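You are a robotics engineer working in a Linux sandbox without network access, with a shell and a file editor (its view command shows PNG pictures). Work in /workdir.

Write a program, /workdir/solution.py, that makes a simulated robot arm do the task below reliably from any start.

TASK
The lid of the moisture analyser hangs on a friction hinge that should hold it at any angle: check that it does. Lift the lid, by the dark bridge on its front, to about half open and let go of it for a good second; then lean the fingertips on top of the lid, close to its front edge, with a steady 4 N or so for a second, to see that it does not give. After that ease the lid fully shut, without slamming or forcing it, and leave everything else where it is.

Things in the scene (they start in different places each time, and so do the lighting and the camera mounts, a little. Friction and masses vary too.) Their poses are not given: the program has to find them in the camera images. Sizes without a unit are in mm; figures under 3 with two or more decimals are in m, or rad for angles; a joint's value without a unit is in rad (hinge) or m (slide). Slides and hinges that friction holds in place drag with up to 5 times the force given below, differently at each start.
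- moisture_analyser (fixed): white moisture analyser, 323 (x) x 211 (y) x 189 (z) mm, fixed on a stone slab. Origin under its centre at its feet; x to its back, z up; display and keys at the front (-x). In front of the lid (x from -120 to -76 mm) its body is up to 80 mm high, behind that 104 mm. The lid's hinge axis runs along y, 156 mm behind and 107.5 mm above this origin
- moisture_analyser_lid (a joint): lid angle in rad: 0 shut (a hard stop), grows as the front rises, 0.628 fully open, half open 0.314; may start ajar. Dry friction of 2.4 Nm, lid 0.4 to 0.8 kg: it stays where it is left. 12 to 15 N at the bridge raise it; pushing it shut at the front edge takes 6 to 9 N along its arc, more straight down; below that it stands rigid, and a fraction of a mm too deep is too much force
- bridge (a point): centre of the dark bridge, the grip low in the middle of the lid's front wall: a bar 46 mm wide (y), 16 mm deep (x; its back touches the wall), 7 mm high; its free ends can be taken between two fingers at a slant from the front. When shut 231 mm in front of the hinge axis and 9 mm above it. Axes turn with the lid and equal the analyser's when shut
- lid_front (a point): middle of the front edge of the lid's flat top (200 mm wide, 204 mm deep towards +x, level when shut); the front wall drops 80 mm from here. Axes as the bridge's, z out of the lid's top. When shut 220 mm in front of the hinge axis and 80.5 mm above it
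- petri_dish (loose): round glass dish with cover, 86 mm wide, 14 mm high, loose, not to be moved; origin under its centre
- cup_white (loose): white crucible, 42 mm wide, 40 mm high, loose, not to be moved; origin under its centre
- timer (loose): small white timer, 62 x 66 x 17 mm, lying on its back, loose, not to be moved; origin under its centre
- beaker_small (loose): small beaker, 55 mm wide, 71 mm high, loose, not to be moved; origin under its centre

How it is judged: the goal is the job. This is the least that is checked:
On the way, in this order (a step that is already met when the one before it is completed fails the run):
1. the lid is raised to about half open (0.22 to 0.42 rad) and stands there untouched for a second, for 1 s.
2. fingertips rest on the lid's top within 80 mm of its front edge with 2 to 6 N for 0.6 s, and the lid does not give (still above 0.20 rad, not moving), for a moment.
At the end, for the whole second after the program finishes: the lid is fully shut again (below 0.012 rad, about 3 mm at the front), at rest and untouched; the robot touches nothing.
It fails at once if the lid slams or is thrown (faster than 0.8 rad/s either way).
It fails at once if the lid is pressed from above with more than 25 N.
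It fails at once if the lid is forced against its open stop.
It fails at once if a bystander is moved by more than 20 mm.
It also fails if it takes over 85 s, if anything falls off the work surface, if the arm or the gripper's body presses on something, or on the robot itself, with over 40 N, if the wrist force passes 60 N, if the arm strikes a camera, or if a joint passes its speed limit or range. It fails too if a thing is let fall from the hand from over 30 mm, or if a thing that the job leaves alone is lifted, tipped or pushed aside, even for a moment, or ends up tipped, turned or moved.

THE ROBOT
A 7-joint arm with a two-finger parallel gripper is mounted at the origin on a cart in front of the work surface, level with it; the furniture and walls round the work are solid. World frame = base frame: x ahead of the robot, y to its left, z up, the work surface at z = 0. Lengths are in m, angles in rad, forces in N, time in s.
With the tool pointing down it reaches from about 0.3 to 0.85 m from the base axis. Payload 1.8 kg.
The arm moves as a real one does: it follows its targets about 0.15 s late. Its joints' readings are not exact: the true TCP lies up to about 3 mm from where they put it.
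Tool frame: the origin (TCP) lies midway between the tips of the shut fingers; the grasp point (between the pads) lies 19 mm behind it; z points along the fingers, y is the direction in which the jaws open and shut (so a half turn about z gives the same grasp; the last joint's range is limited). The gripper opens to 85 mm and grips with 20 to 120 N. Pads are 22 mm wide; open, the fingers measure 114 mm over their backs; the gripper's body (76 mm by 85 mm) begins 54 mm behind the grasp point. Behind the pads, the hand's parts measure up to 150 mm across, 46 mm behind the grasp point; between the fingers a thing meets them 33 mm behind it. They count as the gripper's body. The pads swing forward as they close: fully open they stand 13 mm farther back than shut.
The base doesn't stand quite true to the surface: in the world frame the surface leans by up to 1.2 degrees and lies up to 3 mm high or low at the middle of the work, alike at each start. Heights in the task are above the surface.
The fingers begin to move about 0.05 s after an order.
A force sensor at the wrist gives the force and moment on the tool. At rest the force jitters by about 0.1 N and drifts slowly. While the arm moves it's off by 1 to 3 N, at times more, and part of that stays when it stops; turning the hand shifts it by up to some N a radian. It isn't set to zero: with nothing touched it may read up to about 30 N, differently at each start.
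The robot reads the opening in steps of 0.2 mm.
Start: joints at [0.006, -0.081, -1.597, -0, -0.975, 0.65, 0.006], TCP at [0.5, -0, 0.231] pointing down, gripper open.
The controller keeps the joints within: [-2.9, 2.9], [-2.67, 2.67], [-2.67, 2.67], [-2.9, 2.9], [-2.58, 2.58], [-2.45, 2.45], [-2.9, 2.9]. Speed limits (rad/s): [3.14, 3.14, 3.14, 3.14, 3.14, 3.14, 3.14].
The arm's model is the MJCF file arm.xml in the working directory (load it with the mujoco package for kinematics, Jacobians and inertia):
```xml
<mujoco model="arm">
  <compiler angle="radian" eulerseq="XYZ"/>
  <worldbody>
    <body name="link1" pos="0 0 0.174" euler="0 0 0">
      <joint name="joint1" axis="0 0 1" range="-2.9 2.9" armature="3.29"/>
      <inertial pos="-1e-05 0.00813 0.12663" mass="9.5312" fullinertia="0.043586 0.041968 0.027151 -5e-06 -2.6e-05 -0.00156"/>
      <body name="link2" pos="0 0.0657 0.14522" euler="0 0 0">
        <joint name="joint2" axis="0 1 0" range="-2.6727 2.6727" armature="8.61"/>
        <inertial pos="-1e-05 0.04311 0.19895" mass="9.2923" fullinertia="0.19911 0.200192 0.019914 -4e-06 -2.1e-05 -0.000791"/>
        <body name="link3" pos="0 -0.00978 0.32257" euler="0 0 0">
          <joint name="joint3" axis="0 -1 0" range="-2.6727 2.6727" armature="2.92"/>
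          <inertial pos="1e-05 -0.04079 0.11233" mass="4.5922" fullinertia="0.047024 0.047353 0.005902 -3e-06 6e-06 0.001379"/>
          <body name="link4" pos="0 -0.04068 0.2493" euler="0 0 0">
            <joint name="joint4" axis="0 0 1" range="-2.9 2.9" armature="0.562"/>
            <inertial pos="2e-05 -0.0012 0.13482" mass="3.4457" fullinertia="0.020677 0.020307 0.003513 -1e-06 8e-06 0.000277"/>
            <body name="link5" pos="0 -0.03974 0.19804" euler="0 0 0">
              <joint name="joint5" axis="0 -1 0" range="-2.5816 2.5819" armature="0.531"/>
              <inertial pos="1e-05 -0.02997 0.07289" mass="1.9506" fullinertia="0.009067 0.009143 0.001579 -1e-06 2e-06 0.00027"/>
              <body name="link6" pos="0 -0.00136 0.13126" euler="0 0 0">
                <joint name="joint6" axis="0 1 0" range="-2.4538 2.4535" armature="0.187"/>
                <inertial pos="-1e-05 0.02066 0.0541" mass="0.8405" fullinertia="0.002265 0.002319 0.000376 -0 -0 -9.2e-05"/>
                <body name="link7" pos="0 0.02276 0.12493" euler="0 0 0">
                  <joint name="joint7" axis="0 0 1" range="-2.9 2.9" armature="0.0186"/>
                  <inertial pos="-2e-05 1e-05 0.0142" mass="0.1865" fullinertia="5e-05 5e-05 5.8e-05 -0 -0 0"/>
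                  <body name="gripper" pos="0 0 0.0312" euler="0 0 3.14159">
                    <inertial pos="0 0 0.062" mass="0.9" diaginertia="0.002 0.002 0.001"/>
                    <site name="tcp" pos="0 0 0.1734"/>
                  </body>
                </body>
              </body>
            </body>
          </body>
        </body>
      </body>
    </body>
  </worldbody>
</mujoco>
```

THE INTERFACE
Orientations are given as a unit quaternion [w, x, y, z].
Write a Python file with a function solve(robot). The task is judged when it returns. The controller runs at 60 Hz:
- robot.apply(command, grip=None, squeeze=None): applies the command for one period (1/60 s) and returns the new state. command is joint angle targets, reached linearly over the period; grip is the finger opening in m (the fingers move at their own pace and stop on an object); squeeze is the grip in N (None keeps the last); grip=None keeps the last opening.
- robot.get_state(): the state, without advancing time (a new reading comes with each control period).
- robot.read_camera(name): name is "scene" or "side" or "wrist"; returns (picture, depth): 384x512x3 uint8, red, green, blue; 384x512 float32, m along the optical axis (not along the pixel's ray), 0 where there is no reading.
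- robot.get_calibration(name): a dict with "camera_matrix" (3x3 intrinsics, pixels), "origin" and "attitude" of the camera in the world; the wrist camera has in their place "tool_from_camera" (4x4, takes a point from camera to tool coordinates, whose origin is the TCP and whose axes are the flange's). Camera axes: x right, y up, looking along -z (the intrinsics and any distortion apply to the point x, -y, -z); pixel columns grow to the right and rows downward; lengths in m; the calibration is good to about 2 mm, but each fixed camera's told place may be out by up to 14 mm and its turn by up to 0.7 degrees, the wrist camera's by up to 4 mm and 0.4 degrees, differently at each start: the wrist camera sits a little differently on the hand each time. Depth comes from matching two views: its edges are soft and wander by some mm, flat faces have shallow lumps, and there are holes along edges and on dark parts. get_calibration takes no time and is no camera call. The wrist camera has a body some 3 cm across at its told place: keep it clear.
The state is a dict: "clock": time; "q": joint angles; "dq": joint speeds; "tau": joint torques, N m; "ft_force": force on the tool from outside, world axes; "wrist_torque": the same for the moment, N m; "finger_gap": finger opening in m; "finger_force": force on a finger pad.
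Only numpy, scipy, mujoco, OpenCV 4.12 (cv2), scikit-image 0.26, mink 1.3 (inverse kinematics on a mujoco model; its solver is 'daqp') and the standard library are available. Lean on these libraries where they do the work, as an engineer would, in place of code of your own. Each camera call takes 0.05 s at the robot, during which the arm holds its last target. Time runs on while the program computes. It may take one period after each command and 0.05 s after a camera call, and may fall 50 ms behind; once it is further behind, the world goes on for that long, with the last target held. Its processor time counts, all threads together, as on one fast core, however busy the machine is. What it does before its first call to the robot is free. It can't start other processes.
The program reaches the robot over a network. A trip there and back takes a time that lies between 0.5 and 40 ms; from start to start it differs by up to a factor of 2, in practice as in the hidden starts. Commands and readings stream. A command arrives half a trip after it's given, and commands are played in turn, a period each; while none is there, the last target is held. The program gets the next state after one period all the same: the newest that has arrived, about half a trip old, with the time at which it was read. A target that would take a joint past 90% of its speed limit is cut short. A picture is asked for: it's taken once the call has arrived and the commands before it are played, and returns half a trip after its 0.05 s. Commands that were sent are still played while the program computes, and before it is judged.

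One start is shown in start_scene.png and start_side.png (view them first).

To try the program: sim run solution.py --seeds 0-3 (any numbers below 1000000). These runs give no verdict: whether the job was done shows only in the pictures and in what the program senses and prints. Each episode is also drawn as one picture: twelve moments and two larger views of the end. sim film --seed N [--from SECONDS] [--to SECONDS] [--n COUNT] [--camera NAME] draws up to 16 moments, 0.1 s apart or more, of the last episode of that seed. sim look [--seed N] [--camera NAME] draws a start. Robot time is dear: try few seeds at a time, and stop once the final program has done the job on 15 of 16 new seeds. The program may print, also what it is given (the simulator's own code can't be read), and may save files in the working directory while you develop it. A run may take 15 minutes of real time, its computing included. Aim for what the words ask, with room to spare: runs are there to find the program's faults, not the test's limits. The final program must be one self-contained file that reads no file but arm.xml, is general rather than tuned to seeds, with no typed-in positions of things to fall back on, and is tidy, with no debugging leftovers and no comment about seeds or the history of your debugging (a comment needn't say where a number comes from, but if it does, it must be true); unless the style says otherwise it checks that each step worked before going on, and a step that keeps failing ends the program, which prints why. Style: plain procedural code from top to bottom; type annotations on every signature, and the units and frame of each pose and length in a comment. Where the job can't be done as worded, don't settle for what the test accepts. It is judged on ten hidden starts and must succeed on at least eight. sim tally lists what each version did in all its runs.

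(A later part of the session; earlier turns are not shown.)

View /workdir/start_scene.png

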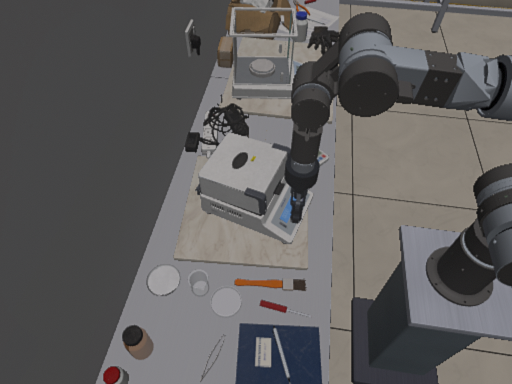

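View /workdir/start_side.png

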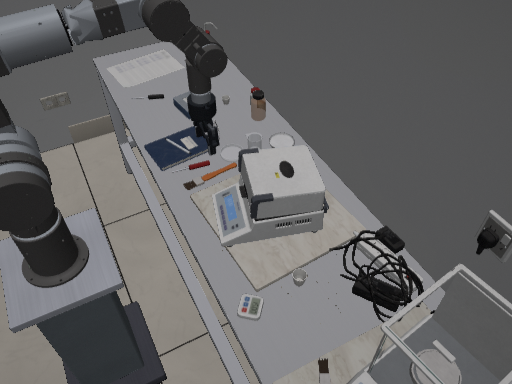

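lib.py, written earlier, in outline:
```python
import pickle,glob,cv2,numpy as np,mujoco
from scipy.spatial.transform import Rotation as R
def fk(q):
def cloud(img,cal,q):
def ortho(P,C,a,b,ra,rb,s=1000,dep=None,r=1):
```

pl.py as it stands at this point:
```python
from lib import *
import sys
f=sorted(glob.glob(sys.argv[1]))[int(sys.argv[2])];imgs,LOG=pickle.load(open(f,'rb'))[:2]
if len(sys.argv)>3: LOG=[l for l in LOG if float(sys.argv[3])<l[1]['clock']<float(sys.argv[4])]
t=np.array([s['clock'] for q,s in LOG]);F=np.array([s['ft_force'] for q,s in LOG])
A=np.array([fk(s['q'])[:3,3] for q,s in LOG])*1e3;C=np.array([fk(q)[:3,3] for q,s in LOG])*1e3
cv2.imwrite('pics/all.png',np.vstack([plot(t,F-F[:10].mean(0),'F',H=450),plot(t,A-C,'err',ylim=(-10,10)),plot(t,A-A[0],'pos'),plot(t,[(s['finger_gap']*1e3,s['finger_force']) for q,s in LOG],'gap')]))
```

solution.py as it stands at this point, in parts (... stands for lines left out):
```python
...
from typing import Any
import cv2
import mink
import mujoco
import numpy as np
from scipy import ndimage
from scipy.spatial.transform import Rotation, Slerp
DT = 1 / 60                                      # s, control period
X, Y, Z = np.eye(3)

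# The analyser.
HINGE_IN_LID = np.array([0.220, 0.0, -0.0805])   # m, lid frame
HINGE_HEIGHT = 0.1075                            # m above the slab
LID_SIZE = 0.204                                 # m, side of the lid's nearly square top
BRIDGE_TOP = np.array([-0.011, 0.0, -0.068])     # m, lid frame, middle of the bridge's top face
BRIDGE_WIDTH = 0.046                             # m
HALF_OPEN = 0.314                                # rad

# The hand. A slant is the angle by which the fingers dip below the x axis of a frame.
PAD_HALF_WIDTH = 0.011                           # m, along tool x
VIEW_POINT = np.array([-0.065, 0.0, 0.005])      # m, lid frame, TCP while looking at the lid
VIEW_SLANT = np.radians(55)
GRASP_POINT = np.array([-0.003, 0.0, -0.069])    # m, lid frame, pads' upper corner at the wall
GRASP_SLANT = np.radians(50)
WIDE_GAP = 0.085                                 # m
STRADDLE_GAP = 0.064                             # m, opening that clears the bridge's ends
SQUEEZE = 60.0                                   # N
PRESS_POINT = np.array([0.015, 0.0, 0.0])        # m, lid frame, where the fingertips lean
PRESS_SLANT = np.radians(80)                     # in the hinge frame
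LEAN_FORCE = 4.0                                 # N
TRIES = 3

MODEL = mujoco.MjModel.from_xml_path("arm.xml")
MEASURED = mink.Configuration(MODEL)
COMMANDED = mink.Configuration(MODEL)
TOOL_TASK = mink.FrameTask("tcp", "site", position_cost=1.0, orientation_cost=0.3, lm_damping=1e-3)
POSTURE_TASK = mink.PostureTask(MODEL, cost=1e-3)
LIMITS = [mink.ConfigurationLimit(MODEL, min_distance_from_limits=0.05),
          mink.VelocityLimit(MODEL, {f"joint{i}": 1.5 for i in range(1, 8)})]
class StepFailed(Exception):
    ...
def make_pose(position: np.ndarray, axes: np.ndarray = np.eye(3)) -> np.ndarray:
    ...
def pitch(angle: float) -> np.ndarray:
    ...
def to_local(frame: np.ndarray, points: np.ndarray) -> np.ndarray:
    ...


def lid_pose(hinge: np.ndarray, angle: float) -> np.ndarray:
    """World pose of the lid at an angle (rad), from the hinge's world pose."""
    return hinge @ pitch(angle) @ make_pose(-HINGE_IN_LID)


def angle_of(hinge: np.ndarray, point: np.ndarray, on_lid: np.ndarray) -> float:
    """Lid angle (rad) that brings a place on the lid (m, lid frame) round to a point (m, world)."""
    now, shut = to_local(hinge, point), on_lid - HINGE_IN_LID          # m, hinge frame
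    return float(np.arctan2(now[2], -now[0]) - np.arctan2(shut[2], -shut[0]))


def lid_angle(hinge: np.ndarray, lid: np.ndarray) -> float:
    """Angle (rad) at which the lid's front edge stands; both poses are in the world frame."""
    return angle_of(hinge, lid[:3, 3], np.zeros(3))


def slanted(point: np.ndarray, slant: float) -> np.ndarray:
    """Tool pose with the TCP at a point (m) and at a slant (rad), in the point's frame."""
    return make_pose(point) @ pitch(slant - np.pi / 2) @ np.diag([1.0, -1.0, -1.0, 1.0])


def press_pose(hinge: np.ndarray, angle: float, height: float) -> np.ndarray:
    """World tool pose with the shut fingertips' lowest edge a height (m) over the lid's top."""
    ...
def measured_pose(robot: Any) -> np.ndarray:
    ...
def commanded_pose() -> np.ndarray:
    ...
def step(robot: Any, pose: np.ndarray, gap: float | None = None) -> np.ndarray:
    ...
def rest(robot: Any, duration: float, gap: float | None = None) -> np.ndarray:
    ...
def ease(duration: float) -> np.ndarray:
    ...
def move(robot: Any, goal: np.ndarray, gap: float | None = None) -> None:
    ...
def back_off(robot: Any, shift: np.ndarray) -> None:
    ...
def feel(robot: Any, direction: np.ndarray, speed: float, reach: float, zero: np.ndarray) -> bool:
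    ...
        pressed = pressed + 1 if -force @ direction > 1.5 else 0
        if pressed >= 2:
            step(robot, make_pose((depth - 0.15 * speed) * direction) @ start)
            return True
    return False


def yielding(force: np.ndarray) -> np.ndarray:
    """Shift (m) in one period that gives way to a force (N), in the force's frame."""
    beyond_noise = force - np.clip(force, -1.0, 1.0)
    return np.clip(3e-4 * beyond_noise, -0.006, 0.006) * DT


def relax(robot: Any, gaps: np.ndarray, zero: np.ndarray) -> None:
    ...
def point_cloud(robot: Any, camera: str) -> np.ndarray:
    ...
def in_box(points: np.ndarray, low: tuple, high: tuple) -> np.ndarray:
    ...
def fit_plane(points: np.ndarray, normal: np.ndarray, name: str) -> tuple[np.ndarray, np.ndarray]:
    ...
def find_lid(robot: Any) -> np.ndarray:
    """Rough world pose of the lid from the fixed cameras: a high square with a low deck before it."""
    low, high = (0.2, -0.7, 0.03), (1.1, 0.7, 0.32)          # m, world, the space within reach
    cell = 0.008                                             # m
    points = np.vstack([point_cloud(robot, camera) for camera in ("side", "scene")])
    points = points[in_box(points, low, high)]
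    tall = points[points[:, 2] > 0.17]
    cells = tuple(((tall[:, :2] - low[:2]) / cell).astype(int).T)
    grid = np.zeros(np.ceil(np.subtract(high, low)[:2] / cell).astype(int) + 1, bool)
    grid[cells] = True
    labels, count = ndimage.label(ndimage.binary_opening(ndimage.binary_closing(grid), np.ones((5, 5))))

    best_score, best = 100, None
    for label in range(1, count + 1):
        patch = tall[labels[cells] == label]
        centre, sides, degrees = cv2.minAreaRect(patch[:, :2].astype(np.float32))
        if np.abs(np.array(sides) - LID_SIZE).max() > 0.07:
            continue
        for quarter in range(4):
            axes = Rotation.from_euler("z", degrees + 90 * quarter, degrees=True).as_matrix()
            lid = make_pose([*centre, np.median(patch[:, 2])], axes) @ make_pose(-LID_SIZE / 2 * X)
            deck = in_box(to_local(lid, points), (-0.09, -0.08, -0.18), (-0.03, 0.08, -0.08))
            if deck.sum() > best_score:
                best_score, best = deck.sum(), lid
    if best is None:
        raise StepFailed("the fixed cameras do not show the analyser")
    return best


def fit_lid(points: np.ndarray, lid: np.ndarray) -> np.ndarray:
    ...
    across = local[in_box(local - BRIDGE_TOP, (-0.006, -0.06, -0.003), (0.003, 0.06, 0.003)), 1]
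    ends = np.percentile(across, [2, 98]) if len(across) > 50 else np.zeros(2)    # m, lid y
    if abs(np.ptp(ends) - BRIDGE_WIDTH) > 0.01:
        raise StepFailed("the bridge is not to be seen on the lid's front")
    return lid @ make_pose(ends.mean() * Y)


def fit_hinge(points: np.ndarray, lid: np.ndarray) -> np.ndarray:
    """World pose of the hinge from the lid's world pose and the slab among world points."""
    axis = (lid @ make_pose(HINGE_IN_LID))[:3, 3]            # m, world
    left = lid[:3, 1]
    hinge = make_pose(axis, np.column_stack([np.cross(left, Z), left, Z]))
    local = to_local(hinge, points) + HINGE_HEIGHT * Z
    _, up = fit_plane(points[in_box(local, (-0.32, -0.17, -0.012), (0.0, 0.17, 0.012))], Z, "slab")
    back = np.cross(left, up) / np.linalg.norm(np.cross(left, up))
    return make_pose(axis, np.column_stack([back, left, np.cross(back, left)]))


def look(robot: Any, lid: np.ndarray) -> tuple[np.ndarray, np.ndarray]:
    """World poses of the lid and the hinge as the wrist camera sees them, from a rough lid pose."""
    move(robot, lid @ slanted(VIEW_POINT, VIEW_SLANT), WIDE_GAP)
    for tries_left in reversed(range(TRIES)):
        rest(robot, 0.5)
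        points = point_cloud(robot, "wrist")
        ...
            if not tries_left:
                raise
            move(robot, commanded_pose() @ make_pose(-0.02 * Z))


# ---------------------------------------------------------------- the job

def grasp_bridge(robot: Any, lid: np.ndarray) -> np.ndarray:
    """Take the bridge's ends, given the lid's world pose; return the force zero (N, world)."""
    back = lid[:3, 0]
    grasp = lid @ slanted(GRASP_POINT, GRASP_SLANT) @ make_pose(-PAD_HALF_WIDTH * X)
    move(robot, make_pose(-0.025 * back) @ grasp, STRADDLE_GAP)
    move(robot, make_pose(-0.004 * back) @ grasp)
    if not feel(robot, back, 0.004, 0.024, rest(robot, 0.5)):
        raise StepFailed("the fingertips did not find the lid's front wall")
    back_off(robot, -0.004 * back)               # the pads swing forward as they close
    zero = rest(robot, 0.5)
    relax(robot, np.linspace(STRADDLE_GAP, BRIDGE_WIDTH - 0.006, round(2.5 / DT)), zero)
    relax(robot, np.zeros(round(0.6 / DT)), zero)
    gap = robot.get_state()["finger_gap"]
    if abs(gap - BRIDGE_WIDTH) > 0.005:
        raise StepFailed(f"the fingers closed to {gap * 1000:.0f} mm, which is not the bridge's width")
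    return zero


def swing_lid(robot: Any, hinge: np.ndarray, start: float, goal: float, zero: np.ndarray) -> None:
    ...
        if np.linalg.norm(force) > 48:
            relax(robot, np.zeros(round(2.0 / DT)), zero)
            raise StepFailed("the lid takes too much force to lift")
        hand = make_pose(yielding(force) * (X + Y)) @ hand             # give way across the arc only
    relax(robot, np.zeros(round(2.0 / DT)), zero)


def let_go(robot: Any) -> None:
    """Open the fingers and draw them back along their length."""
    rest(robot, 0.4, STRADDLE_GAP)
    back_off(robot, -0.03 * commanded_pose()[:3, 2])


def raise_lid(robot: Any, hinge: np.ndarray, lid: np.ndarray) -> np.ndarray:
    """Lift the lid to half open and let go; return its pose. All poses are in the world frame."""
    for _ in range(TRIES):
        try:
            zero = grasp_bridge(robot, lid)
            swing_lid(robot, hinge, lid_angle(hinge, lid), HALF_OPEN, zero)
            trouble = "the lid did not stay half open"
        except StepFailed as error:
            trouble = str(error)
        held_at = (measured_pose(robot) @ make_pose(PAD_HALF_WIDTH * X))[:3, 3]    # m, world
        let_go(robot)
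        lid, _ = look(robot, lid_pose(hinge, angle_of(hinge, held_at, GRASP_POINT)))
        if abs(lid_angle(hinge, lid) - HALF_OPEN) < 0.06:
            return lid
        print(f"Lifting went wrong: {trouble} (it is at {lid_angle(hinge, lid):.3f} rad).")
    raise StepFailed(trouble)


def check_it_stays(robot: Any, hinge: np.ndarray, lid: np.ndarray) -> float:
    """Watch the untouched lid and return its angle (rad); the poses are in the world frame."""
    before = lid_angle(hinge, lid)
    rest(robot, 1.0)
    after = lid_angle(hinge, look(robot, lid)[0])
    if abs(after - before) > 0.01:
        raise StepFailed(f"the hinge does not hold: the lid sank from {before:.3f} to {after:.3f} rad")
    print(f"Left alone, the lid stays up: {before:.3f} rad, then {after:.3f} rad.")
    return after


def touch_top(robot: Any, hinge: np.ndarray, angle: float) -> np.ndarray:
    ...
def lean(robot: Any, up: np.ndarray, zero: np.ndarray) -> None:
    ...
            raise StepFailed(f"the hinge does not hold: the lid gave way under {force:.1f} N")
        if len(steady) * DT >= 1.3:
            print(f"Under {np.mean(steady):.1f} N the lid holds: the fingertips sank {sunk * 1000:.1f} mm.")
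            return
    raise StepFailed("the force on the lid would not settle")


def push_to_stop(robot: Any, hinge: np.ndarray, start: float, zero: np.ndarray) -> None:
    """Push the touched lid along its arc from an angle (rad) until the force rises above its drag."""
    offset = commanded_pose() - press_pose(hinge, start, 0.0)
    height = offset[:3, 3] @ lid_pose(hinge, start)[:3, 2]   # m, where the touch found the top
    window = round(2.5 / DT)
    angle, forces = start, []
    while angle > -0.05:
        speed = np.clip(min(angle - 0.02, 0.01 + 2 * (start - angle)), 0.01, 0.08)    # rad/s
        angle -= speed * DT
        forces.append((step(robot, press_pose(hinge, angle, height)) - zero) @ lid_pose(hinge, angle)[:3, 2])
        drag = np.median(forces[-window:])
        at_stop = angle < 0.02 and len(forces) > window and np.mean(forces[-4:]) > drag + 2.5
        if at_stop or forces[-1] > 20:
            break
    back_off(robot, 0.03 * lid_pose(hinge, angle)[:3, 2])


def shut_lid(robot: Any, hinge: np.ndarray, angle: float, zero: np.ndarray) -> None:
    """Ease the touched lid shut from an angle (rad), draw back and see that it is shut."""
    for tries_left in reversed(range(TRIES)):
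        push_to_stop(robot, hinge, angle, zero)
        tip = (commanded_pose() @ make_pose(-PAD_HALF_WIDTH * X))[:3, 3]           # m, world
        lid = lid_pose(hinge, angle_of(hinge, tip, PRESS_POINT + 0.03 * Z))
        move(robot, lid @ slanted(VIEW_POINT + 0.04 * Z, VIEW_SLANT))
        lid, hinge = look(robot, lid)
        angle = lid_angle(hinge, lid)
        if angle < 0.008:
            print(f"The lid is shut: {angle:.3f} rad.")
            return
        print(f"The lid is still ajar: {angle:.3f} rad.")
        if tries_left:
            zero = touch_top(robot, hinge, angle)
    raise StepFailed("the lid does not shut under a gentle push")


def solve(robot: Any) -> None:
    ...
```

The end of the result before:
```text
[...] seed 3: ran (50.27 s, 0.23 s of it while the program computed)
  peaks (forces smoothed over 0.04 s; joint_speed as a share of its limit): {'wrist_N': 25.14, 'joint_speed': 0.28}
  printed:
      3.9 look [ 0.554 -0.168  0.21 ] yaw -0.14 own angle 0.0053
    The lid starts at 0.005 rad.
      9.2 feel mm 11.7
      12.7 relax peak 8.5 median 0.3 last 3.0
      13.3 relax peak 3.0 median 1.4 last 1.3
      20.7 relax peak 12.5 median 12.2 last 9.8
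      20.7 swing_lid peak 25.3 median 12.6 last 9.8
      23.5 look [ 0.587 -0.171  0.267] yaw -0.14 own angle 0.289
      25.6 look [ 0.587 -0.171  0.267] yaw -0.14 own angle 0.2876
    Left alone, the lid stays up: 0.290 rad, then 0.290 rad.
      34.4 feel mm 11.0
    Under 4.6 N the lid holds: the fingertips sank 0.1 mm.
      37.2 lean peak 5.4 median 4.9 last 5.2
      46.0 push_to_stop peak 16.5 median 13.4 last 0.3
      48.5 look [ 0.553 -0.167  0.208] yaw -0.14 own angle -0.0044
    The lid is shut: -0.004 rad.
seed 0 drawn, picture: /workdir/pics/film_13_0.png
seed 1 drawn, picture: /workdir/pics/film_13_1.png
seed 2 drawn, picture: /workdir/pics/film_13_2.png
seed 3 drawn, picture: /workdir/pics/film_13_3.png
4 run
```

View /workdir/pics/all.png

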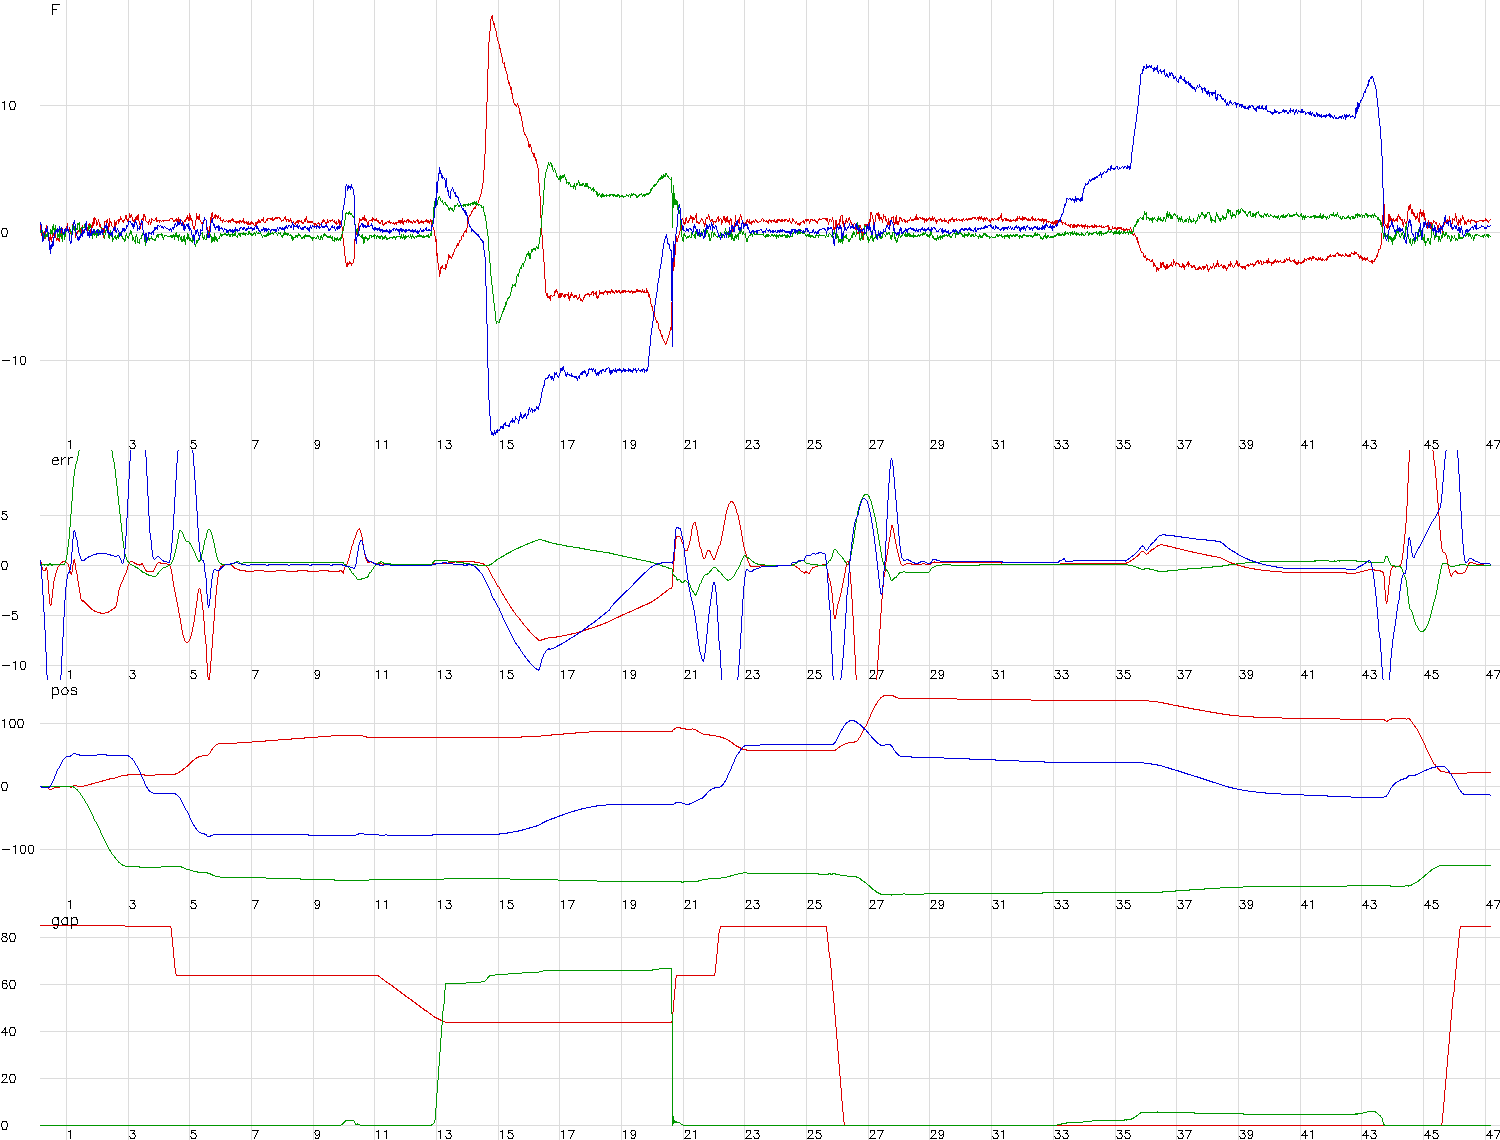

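```bash
cd /workdir; cat > pk.py <<'E'
from lib import *
import sys
rows=[]
for f in sorted(glob.glob('data/d_*'))[-int(sys.argv[1]):]:
    imgs,LOG,marks=pickle.load(open(f,'rb'))
    fe=[m for m in marks if m[0]=='feel'][1];n=-fe[3][0];zero=fe[3][-1]
    le=[m for m in marks if m[0]=='lean']
    L=LOG[fe[2]-60:(le[0][2] if le else fe[2]+480)]
    t=np.array([s['clock'] for q,s in L]);F=np.array([s['ft_force'] for q,s in L])-zero
    A=np.array([fk(s['q'])[:3,3] for q,s in L])*1e3;C=np.array([fk(q)[:3,3] for q,s in L])*1e3
    rows.append(np.hstack([plot(t,np.c_[F,F@n,[s['finger_force'] for q,s in L]],'F xyz, n, finger',W=750,H=260),plot(t,np.c_[(A-A[-1])@n,(C-A[-1])@n],'meas, cmd',W=750,H=260,ylim=(-1.5,1.5))]))
cv2.imwrite('pics/all.png',np.vstack(rows))
E
python pk.py 4
cat > h.py <<'E'
import lib,pickle,glob,sys
from solution import *
for f in sorted(glob.glob('data/d_*'))[-int(sys.argv[1]):]:
    imgs,LOG,marks=pickle.load(open(f,'rb'))
    for im,m in zip(imgs[2:],[m for m in marks if m[0]=='look']):
        P,_=lib.cloud(*im);lid,hinge=m[4]
        local=to_local(hinge,P)+HINGE_HEIGHT*Z;k=in_box(local,(-0.32,-0.17,-0.012),(0.0,0.17,0.012))
        c,up=fit_plane(P[k],Z,'');h=(lid[:3,3]-c)@up
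        print(round(lid_angle(hinge,lid),4),'by height',round(np.arcsin((h-.1075)/np.hypot(.22,.0805))-np.arctan2(.0805,.22),4),k.sum(),round(np.mean(abs((P[k]-c)@up)<.002),2),to_local(hinge,c).round(3),up.round(4))
    print()
E
python h.py 4
```

View /workdir/pics/all.png

```text
0.0617 by height 0.0664 5065 0.9 [-0.228  0.004 -0.109] [0.009  0.0055 0.9999]
0.2879 by height 0.2972 3882 0.89 [-0.251 -0.01  -0.109] [0.0123 0.0061 0.9999]
0.2874 by height 0.2981 3850 0.88 [-0.251 -0.006 -0.11 ] [0.013  0.0062 0.9999]

0.029 by height 0.0268 3621 0.83 [-0.227 -0.076 -0.107] [0.0108 0.0041 0.9999]
0.2731 by height 0.2807 3119 0.82 [-0.25  -0.046 -0.109] [0.0197 0.003  0.9998]
0.2708 by height 0.2807 3152 0.81 [-0.25  -0.043 -0.109] [0.0214 0.0032 0.9998]
-0.0054 by height -0.0009 4106 0.8 [-0.234 -0.062 -0.109] [0.0233 0.0038 0.9997]

0.0053 by height 0.0112 4736 0.89 [-0.23   0.033 -0.109] [0.0149 0.001  0.9999]
0.289 by height 0.2951 3443 0.88 [-0.246  0.004 -0.109] [0.0125 0.0011 0.9999]
0.2876 by height 0.2955 3397 0.85 [-0.245  0.004 -0.109] [1.430e-02 7.000e-04 9.999e-01]
-0.0044 by height 0.0023 4863 0.88 [-0.228  0.025 -0.109] [0.0155 0.0011 0.9999]

0.0717 by height 0.0729 5785 0.89 [-0.23   0.016 -0.108] [0.0111 0.001  0.9999]
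0.2842 by height 0.2863 3890 0.89 [-0.25   0.004 -0.108] [ 1.200e-02 -5.000e-04  9.999e-01]
0.2839 by height 0.2862 3784 0.89 [-0.249  0.004 -0.108] [ 1.160e-02 -8.000e-04  9.999e-01]
-0.0041 by height -0.0001 5538 0.88 [-0.234  0.029 -0.108] [1.330e-02 3.000e-04 9.999e-01]
```

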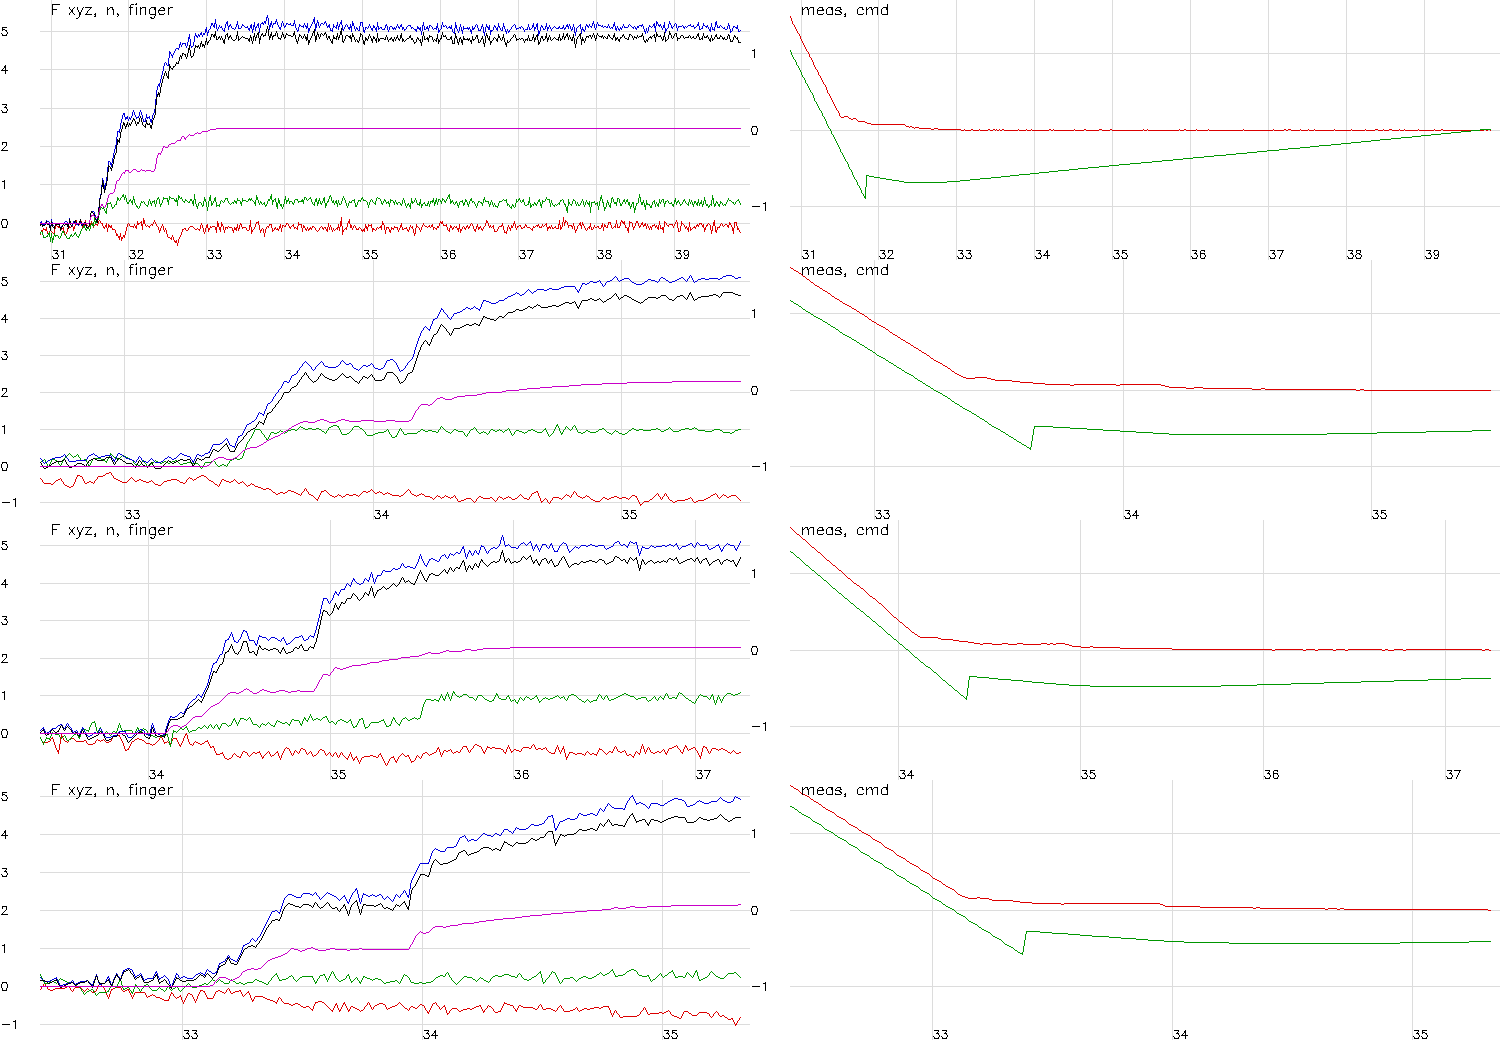

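```bash
cd /workdir; python - <<'E'
s=open('solution.py').read()
def sub(name,nxt,new):
    global s
    a=s.index('def '+name+'(');b=s.index(nxt,a+5) if nxt else len(s);s=s[:a]+new.lstrip('\n')+('\n\n' if nxt else '')+s[b:]
sub('feel','def yielding','''
def feel(robot: Any, velocity: np.ndarray, reach: float, force: float, zero: np.ndarray) -> bool:
    """Creep at a velocity (m/s, world), up to a reach (m), until the hand presses with a force (N).

    zero is the force reading (N, world) with nothing touched. Friction in the joints keeps up
    whatever force has been built, so it is approached slowly and from below only.
    """
    start = commanded_pose()
    speed = np.linalg.norm(velocity)
    direction = velocity / speed
    depth, pushes = 0.0, [0.0]
    while depth < reach:
        depth += (speed if pushes[-1] < 1.0 else speed / 5) * DT
        pushes.append((zero - step(robot, make_pose(depth * direction) @ start)) @ direction)
        if min(pushes[-2:]) > force:
            step(robot, make_pose((depth - 0.0003) * direction) @ start)    # the target runs ahead
            return True
    return False
''')
sub('fit_hinge','def look','''
def fit_hinge(points: np.ndarray, lid: np.ndarray) -> np.ndarray:
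    """World pose of the hinge, from the lid's and its front edge's height over the slab in world points."""
    on_axis = lid @ make_pose(HINGE_IN_LID)
    left = lid[:3, 1]
    foot = make_pose(on_axis[:3, 3] - HINGE_HEIGHT * Z, np.column_stack([np.cross(left, Z), left, Z]))
    on_slab = in_box(to_local(foot, points), (-0.32, -0.17, -0.012), (0.0, 0.17, 0.012))
    slab, up = fit_plane(points[on_slab], Z, "slab")
    rise = (lid[:3, 3] - slab) @ up - HINGE_HEIGHT           # m, front edge above the axis
    radius = np.linalg.norm(HINGE_IN_LID)                    # m
    return on_axis @ pitch(np.arcsin(-HINGE_IN_LID[2] / radius) - np.arcsin(rise / radius))
''')
sub('swing_lid','def let_go','''
def swing_lid(robot: Any, hinge: np.ndarray, start: float, goal: float, zero: np.ndarray) -> float:
    """Turn the held lid between two angles (rad) about the hinge (world pose); return the one reached."""
    hand = np.linalg.inv(lid_pose(hinge, start)) @ commanded_pose()    # tool pose, lid frame
    for angle in start + (goal - start) * ease(1.0 + abs(goal - start) / 0.07):
        lid = lid_pose(hinge, angle)
        force = (step(robot, lid @ hand) - zero) @ lid[:3, :3]         # N, lid frame
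        if not holds_bridge(robot):
            print("The bridge slipped from the fingers.")
            return angle
        if np.linalg.norm(force) > LIFT_LIMIT:
            print("The lid takes too much force to lift.")
            break
        hand = make_pose(yielding(force) * (X + Y)) @ hand             # give way across the arc only
    relax(robot, np.zeros(round(3.0 / DT)), zero)                      # so the hand won't spring off
    return angle
''')
sub('raise_lid','def check_it_stays','''
def raise_lid(robot: Any, hinge: np.ndarray, lid: np.ndarray) -> np.ndarray:
    """Lift the lid to half open and let go; return its pose. All poses are in the world frame."""
    for _ in range(TRIES):
        angle = lid_angle(hinge, lid)
        try:
            zero = grasp_bridge(robot, lid)
            angle = swing_lid(robot, hinge, angle, HALF_OPEN + HAND_GIVE, zero)
        except StepFailed as error:
            print(f"No grasp: {error}.")
        let_go(robot)
        lid, _ = look(robot, lid_pose(hinge, angle))
        if abs(lid_angle(hinge, lid) - HALF_OPEN) < 0.06:
            return lid
        print(f"The lid stands at {lid_angle(hinge, lid):.3f} rad, not half open.")
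    raise StepFailed("the lid could not be left standing half open")
''')
sub('touch_top','def push_to_stop','''
def go_over_lid(robot: Any, hinge: np.ndarray, angle: float) -> None:
    """Take the shut fingers from before the lid, at an angle (rad) on the hinge (world pose), over it."""
    move(robot, lid_pose(hinge, angle) @ slanted(VIEW_POINT + 0.04 * Z, VIEW_SLANT), 0.0)
    move(robot, press_pose(hinge, angle, HOVER))


def touch_top(robot: Any, hinge: np.ndarray, angle: float) -> np.ndarray:
    """Lean on the lid, at an angle (rad) on the hinge (world pose); return the force zero (N, world)."""
    move(robot, press_pose(hinge, angle, 0.006))
    zero = rest(robot, 0.6)
    if not feel(robot, -0.002 * lid_pose(hinge, angle)[:3, 2], 0.016, LEAN_FORCE - 0.3, zero):
        raise StepFailed("the lid's top is not where it was seen, or gives way under the fingertips")
    return zero


def check_it_bears(robot: Any, hinge: np.ndarray, angle: float) -> np.ndarray:
    """See that the lid, at an angle (rad) on the hinge (world pose), bears a steady lean.

    The fingertips stay on it. Returns the force zero (N, world).
    """
    up = lid_pose(hinge, angle)[:3, 2]
    for _ in range(TRIES):
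        zero = touch_top(robot, hinge, angle)
        before = measured_pose(robot)[:3, 3]                 # m, world
        forces = np.array([(rest(robot, 0.2) - zero) @ up for _ in range(7)])
        sunk = (before - measured_pose(robot)[:3, 3]) @ up   # m
        if sunk > 0.001:
            raise StepFailed(f"the hinge does not hold: the lid gave way by {sunk * 1000:.1f} mm")
        report = f"{forces.min():.1f} to {forces.max():.1f} N"
        if np.abs(forces - LEAN_FORCE).max() < 1.0:
            print(f"Under {report} the lid holds: the fingertips sank {sunk * 1000:.2f} mm.")
            return zero
        print(f"The lean was not steady: {report}.")
        back_off(robot, 0.012 * up)
    raise StepFailed("the force on the lid would not settle")
''')
sub('push_to_stop',None,'''
def push_to_stop(robot: Any, hinge: np.ndarray, start: float, zero: np.ndarray) -> float:
    """Push the touched lid along its arc about the hinge (world pose) until it resists more than it drags.

    Starts at an angle (rad), ends hovering over the lid and returns the angle reached.
    """
    offset = (commanded_pose() - press_pose(hinge, start, 0.0))[:3, 3]    # m, world
    height = offset @ lid_pose(hinge, start)[:3, 2]          # m, where the touch found the top
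    window = round(2.5 / DT)
    angle, forces = start, []
    while angle > -0.05:
        speed = np.clip(min(angle - 0.02, 0.01 + 2 * (start - angle)), 0.01, 0.08)    # rad/s
        angle -= speed * DT
        up = lid_pose(hinge, angle)[:3, 2]
        forces.append((step(robot, press_pose(hinge, angle, height)) - zero) @ up)
        drag = np.median(forces[-window:])                   # N
        at_stop = angle < 0.02 and len(forces) > window and np.mean(forces[-4:]) > drag + 2.5
        if at_stop or forces[-1] > PUSH_LIMIT:
            break
    back_off(robot, HOVER * up)
    return max(angle, 0.0)


def shut_lid(robot: Any, hinge: np.ndarray, angle: float, zero: np.ndarray) -> None:
    """Ease the touched lid shut from an angle (rad) about the hinge (world pose); see that it is shut."""
    for tries_left in reversed(range(TRIES)):
        lid = lid_pose(hinge, push_to_stop(robot, hinge, angle, zero))
        move(robot, lid @ slanted(VIEW_POINT + 0.04 * Z, VIEW_SLANT))
        lid, hinge = look(robot, lid)
        angle = lid_angle(hinge, lid)
        if angle < SHUT:
            print(f"The lid is shut: {angle:.3f} rad.")
            return
        print(f"The lid is still ajar: {angle:.3f} rad.")
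        if tries_left:
            go_over_lid(robot, hinge, angle)
            zero = touch_top(robot, hinge, angle)
    raise StepFailed("the lid does not shut under a gentle push")


def solve(robot: Any) -> None:
    """Find the lid, lift it, watch it, lean on it and shut it."""
    joints = robot.get_state()["q"]
    COMMANDED.update(joints)
    POSTURE_TASK.set_target(joints)
    try:
        move(robot, make_pose(0.11 * Z) @ commanded_pose())  # well above the lid, not to be taken for it
        lid = find_lid(robot)
        move(robot, lid @ slanted(VIEW_POINT + 0.06 * Z, VIEW_SLANT))
        lid, hinge = look(robot, lid)
        print(f"The lid starts at {lid_angle(hinge, lid):.3f} rad.")

        lid = raise_lid(robot, hinge, lid)
        angle = check_it_stays(robot, hinge, lid)
        go_over_lid(robot, hinge, angle)
        zero = check_it_bears(robot, hinge, angle)
        shut_lid(robot, hinge, angle, zero)
    except StepFailed as error:
        print(f"Stopped: {error}.")
        let_go(robot)
    rest(robot, 0.3)
''')
a=s.index('def angle_of');b=s.index('def slanted')
s=s[:a]+'''def lid_angle(hinge: np.ndarray, lid: np.ndarray) -> float:
    """Angle (rad) at which the lid's front edge stands; both poses are in the world frame."""
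    now, shut = to_local(hinge, lid[:3, 3]), -HINGE_IN_LID   # m, hinge frame
    return float(np.arctan2(now[2], -now[0]) - np.arctan2(shut[2], -shut[0]))


'''+s[b:]
s=s.replace("feel(robot, back, 0.004, 0.024, rest(robot, 0.5))","feel(robot, 0.004 * back, 0.024, 2.0, rest(robot, 0.5))")
s=s.replace('''    gap = robot.get_state()["finger_gap"]
    if abs(gap - BRIDGE_WIDTH) > 0.005:
        raise StepFailed(f"the fingers closed to {gap * 1000:.0f} mm, which is not the bridge's width")
''','''    if not holds_bridge(robot):
        raise StepFailed("the fingers did not close on the bridge")
''')
s=s.replace('''def grasp_bridge''','''def holds_bridge(robot: Any) -> bool:
    """Whether the closing fingers have stopped at the bridge's width."""
    return abs(robot.get_state()["finger_gap"] - BRIDGE_WIDTH) < 0.005


def grasp_bridge''')
s=s.replace('''HALF_OPEN = 0.314                                # rad
''','''HALF_OPEN = 0.314                                # rad
SHUT = 0.007                                     # rad, most that a shut lid may measure
''')
s=s.replace('''LEAN_FORCE = 4.0                                 # N
''','''HOVER = 0.03                                     # m over the lid's top
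HAND_GIVE = 0.02                                 # rad by which the lifted lid trails the hand
LEAN_FORCE = 4.0                                 # N
LIFT_LIMIT = 48.0                                # N
PUSH_LIMIT = 20.0                                # N
''')
s=s.replace("(1.1, 0.7, 0.32)","(1.1, 0.7, 0.30)")
open('solution.py','w').write(s)
E
sed -i "s/,'lean',/,/" wrap.txt
sed -i "s/le=\[m for m in marks if m\[0\]=='lean'\]/le=[0]/; s/(le\[0\]\[2\] if le else fe\[2\]+480)/fe[2]+84/; s/n=-fe\[3\]\[0\];/n=-fe[3][0]\/np.linalg.norm(fe[3][0]);/; s/fe\[2\]-60/fe[2]-150/" pk.py
cat solution.py wrap.txt > dev.py; sim run dev.py --seeds 2,4,5,6; python pk.py 4; cp pics/all.png pics/w.png; python pl.py 'data/d_*' -1
```

View /workdir/pics/w.png

View /workdir/pics/all.png

```text
seed 2: ran (48.18 s, 0.23 s of it while the program computed)
  peaks (forces smoothed over 0.04 s; joint_speed as a share of its limit): {'wrist_N': 20.09, 'joint_speed': 0.28}
  printed:
      4.5 look [ 0.585 -0.156  0.217] yaw -0.2 own angle 0.0666
    The lid starts at 0.067 rad.
      10.0 feel mm 13.0
      13.4 relax peak 10.1 median 0.3 last 7.3
      14.0 relax peak 7.5 median 5.7 last 4.4
      21.9 relax peak 11.9 median 10.1 last 7.0
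      21.9 swing_lid peak 20.6 median 11.8 last 7.0
      24.7 look [ 0.615 -0.161  0.266] yaw -0.2 own angle 0.313
      26.8 look [ 0.615 -0.162  0.266] yaw -0.2 own angle 0.312
    Left alone, the lid stays up: 0.312 rad, then 0.312 rad.
      33.4 feel mm 5.9
    Under 4.1 to 4.3 N the lid holds: the fingertips sank 0.01 mm.
      44.0 push_to_stop peak 13.8 median 10.6 last 0.6
      46.4 look [ 0.58  -0.155  0.203] yaw -0.2 own angle 0.0037
    The lid is shut: 0.004 rad.
seed 4: ran (48.74 s, 0.22 s of it while the program computed)
  peaks (forces smoothed over 0.04 s; joint_speed as a share of its limit): {'wrist_N': 22.26, 'joint_speed': 0.28}
  printed:
      4.6 look [ 0.576 -0.181  0.215] yaw -0.18 own angle 0.0427
    The lid starts at 0.043 rad.
      9.2 feel mm 9.3
      12.7 relax peak 7.9 median 0.3 last 3.7
      13.3 relax peak 3.7 median 2.3 last 2.9
      21.5 relax peak 12.2 median 10.0 last 7.1
      21.5 swing_lid peak 22.6 median 12.2 last 7.1
      24.3 look [ 0.609 -0.187  0.268] yaw -0.18 own angle 0.3105
      26.4 look [ 0.608 -0.187  0.268] yaw -0.18 own angle 0.3126
    Left alone, the lid stays up: 0.310 rad, then 0.310 rad.
      33.7 feel mm 7.2
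    Under 4.1 to 4.1 N the lid holds: the fingertips sank 0.01 mm.
      44.5 push_to_stop peak 14.5 median 11.4 last 0.5
      47.0 look [ 0.572 -0.18   0.205] yaw -0.18 own angle -0.0025
    The lid is shut: -0.003 rad.
seed 5: ran (48.41 s, 0.2 s of it while the program computed)
  peaks (forces smoothed over 0.04 s; joint_speed as a share of its limit): {'wrist_N': 21.39, 'joint_speed': 0.28}
  printed:
      4.5 look [ 0.568 -0.147  0.221] yaw -0.23 own angle 0.0657
    The lid starts at 0.066 rad.
      8.8 feel mm 8.2
      12.3 relax peak 11.1 median 0.3 last 5.7
      12.9 relax peak 5.6 median 4.7 last 4.0
      20.8 relax peak 12.8 median 10.3 last 7.2
      20.8 swing_lid peak 21.9 median 12.5 last 7.2
      23.6 look [ 0.598 -0.153  0.269] yaw -0.23 own angle 0.3155
      25.7 look [ 0.599 -0.153  0.269] yaw -0.23 own angle 0.3163
    Left alone, the lid stays up: 0.313 rad, then 0.314 rad.
      34.1 feel mm 9.5
    Under 4.3 to 4.3 N the lid holds: the fingertips sank 0.01 mm.
      44.2 push_to_stop peak 16.4 median 13.8 last 0.3
      46.6 look [ 0.562 -0.145  0.207] yaw -0.23 own angle 0.0012
    The lid is shut: 0.001 rad.
seed 6: ran (49.28 s, 0.2 s of it while the program computed)
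  peaks (forces smoothed over 0.04 s; joint_speed as a share of its limit): {'wrist_N': 22.33, 'joint_speed': 0.28}
  printed:
      4.6 look [ 0.579 -0.094  0.224] yaw -0.33 own angle 0.0843
    The lid starts at 0.084 rad.
      10.2 feel mm 12.8
      13.7 relax peak 7.8 median 0.3 last 5.1
      14.2 relax peak 5.7 median 4.9 last 3.7
      21.8 relax peak 12.2 median 10.5 last 7.0
      21.8 swing_lid peak 22.8 median 11.9 last 7.0
      24.7 look [ 0.605 -0.104  0.268] yaw -0.33 own angle 0.3054
      26.8 look [ 0.605 -0.103  0.268] yaw -0.33 own angle 0.3065
    Left alone, the lid stays up: 0.310 rad, then 0.309 rad.
      35.4 feel mm 9.9
    Under 4.4 to 4.4 N the lid holds: the fingertips sank 0.01 mm.
      45.1 push_to_stop peak 15.7 median 12.6 last 0.3
      47.5 look [ 0.572 -0.092  0.207] yaw -0.33 own angle 0.0051
    The lid is shut: 0.005 rad.
seed 2 drawn, picture: /workdir/pics/film_17_2.png
seed 4 drawn, picture: /workdir/pics/film_17_4.png
seed 5 drawn, picture: /workdir/pics/film_17_5.png
seed 6 drawn, picture: /workdir/pics/film_17_6.png
4 run
```

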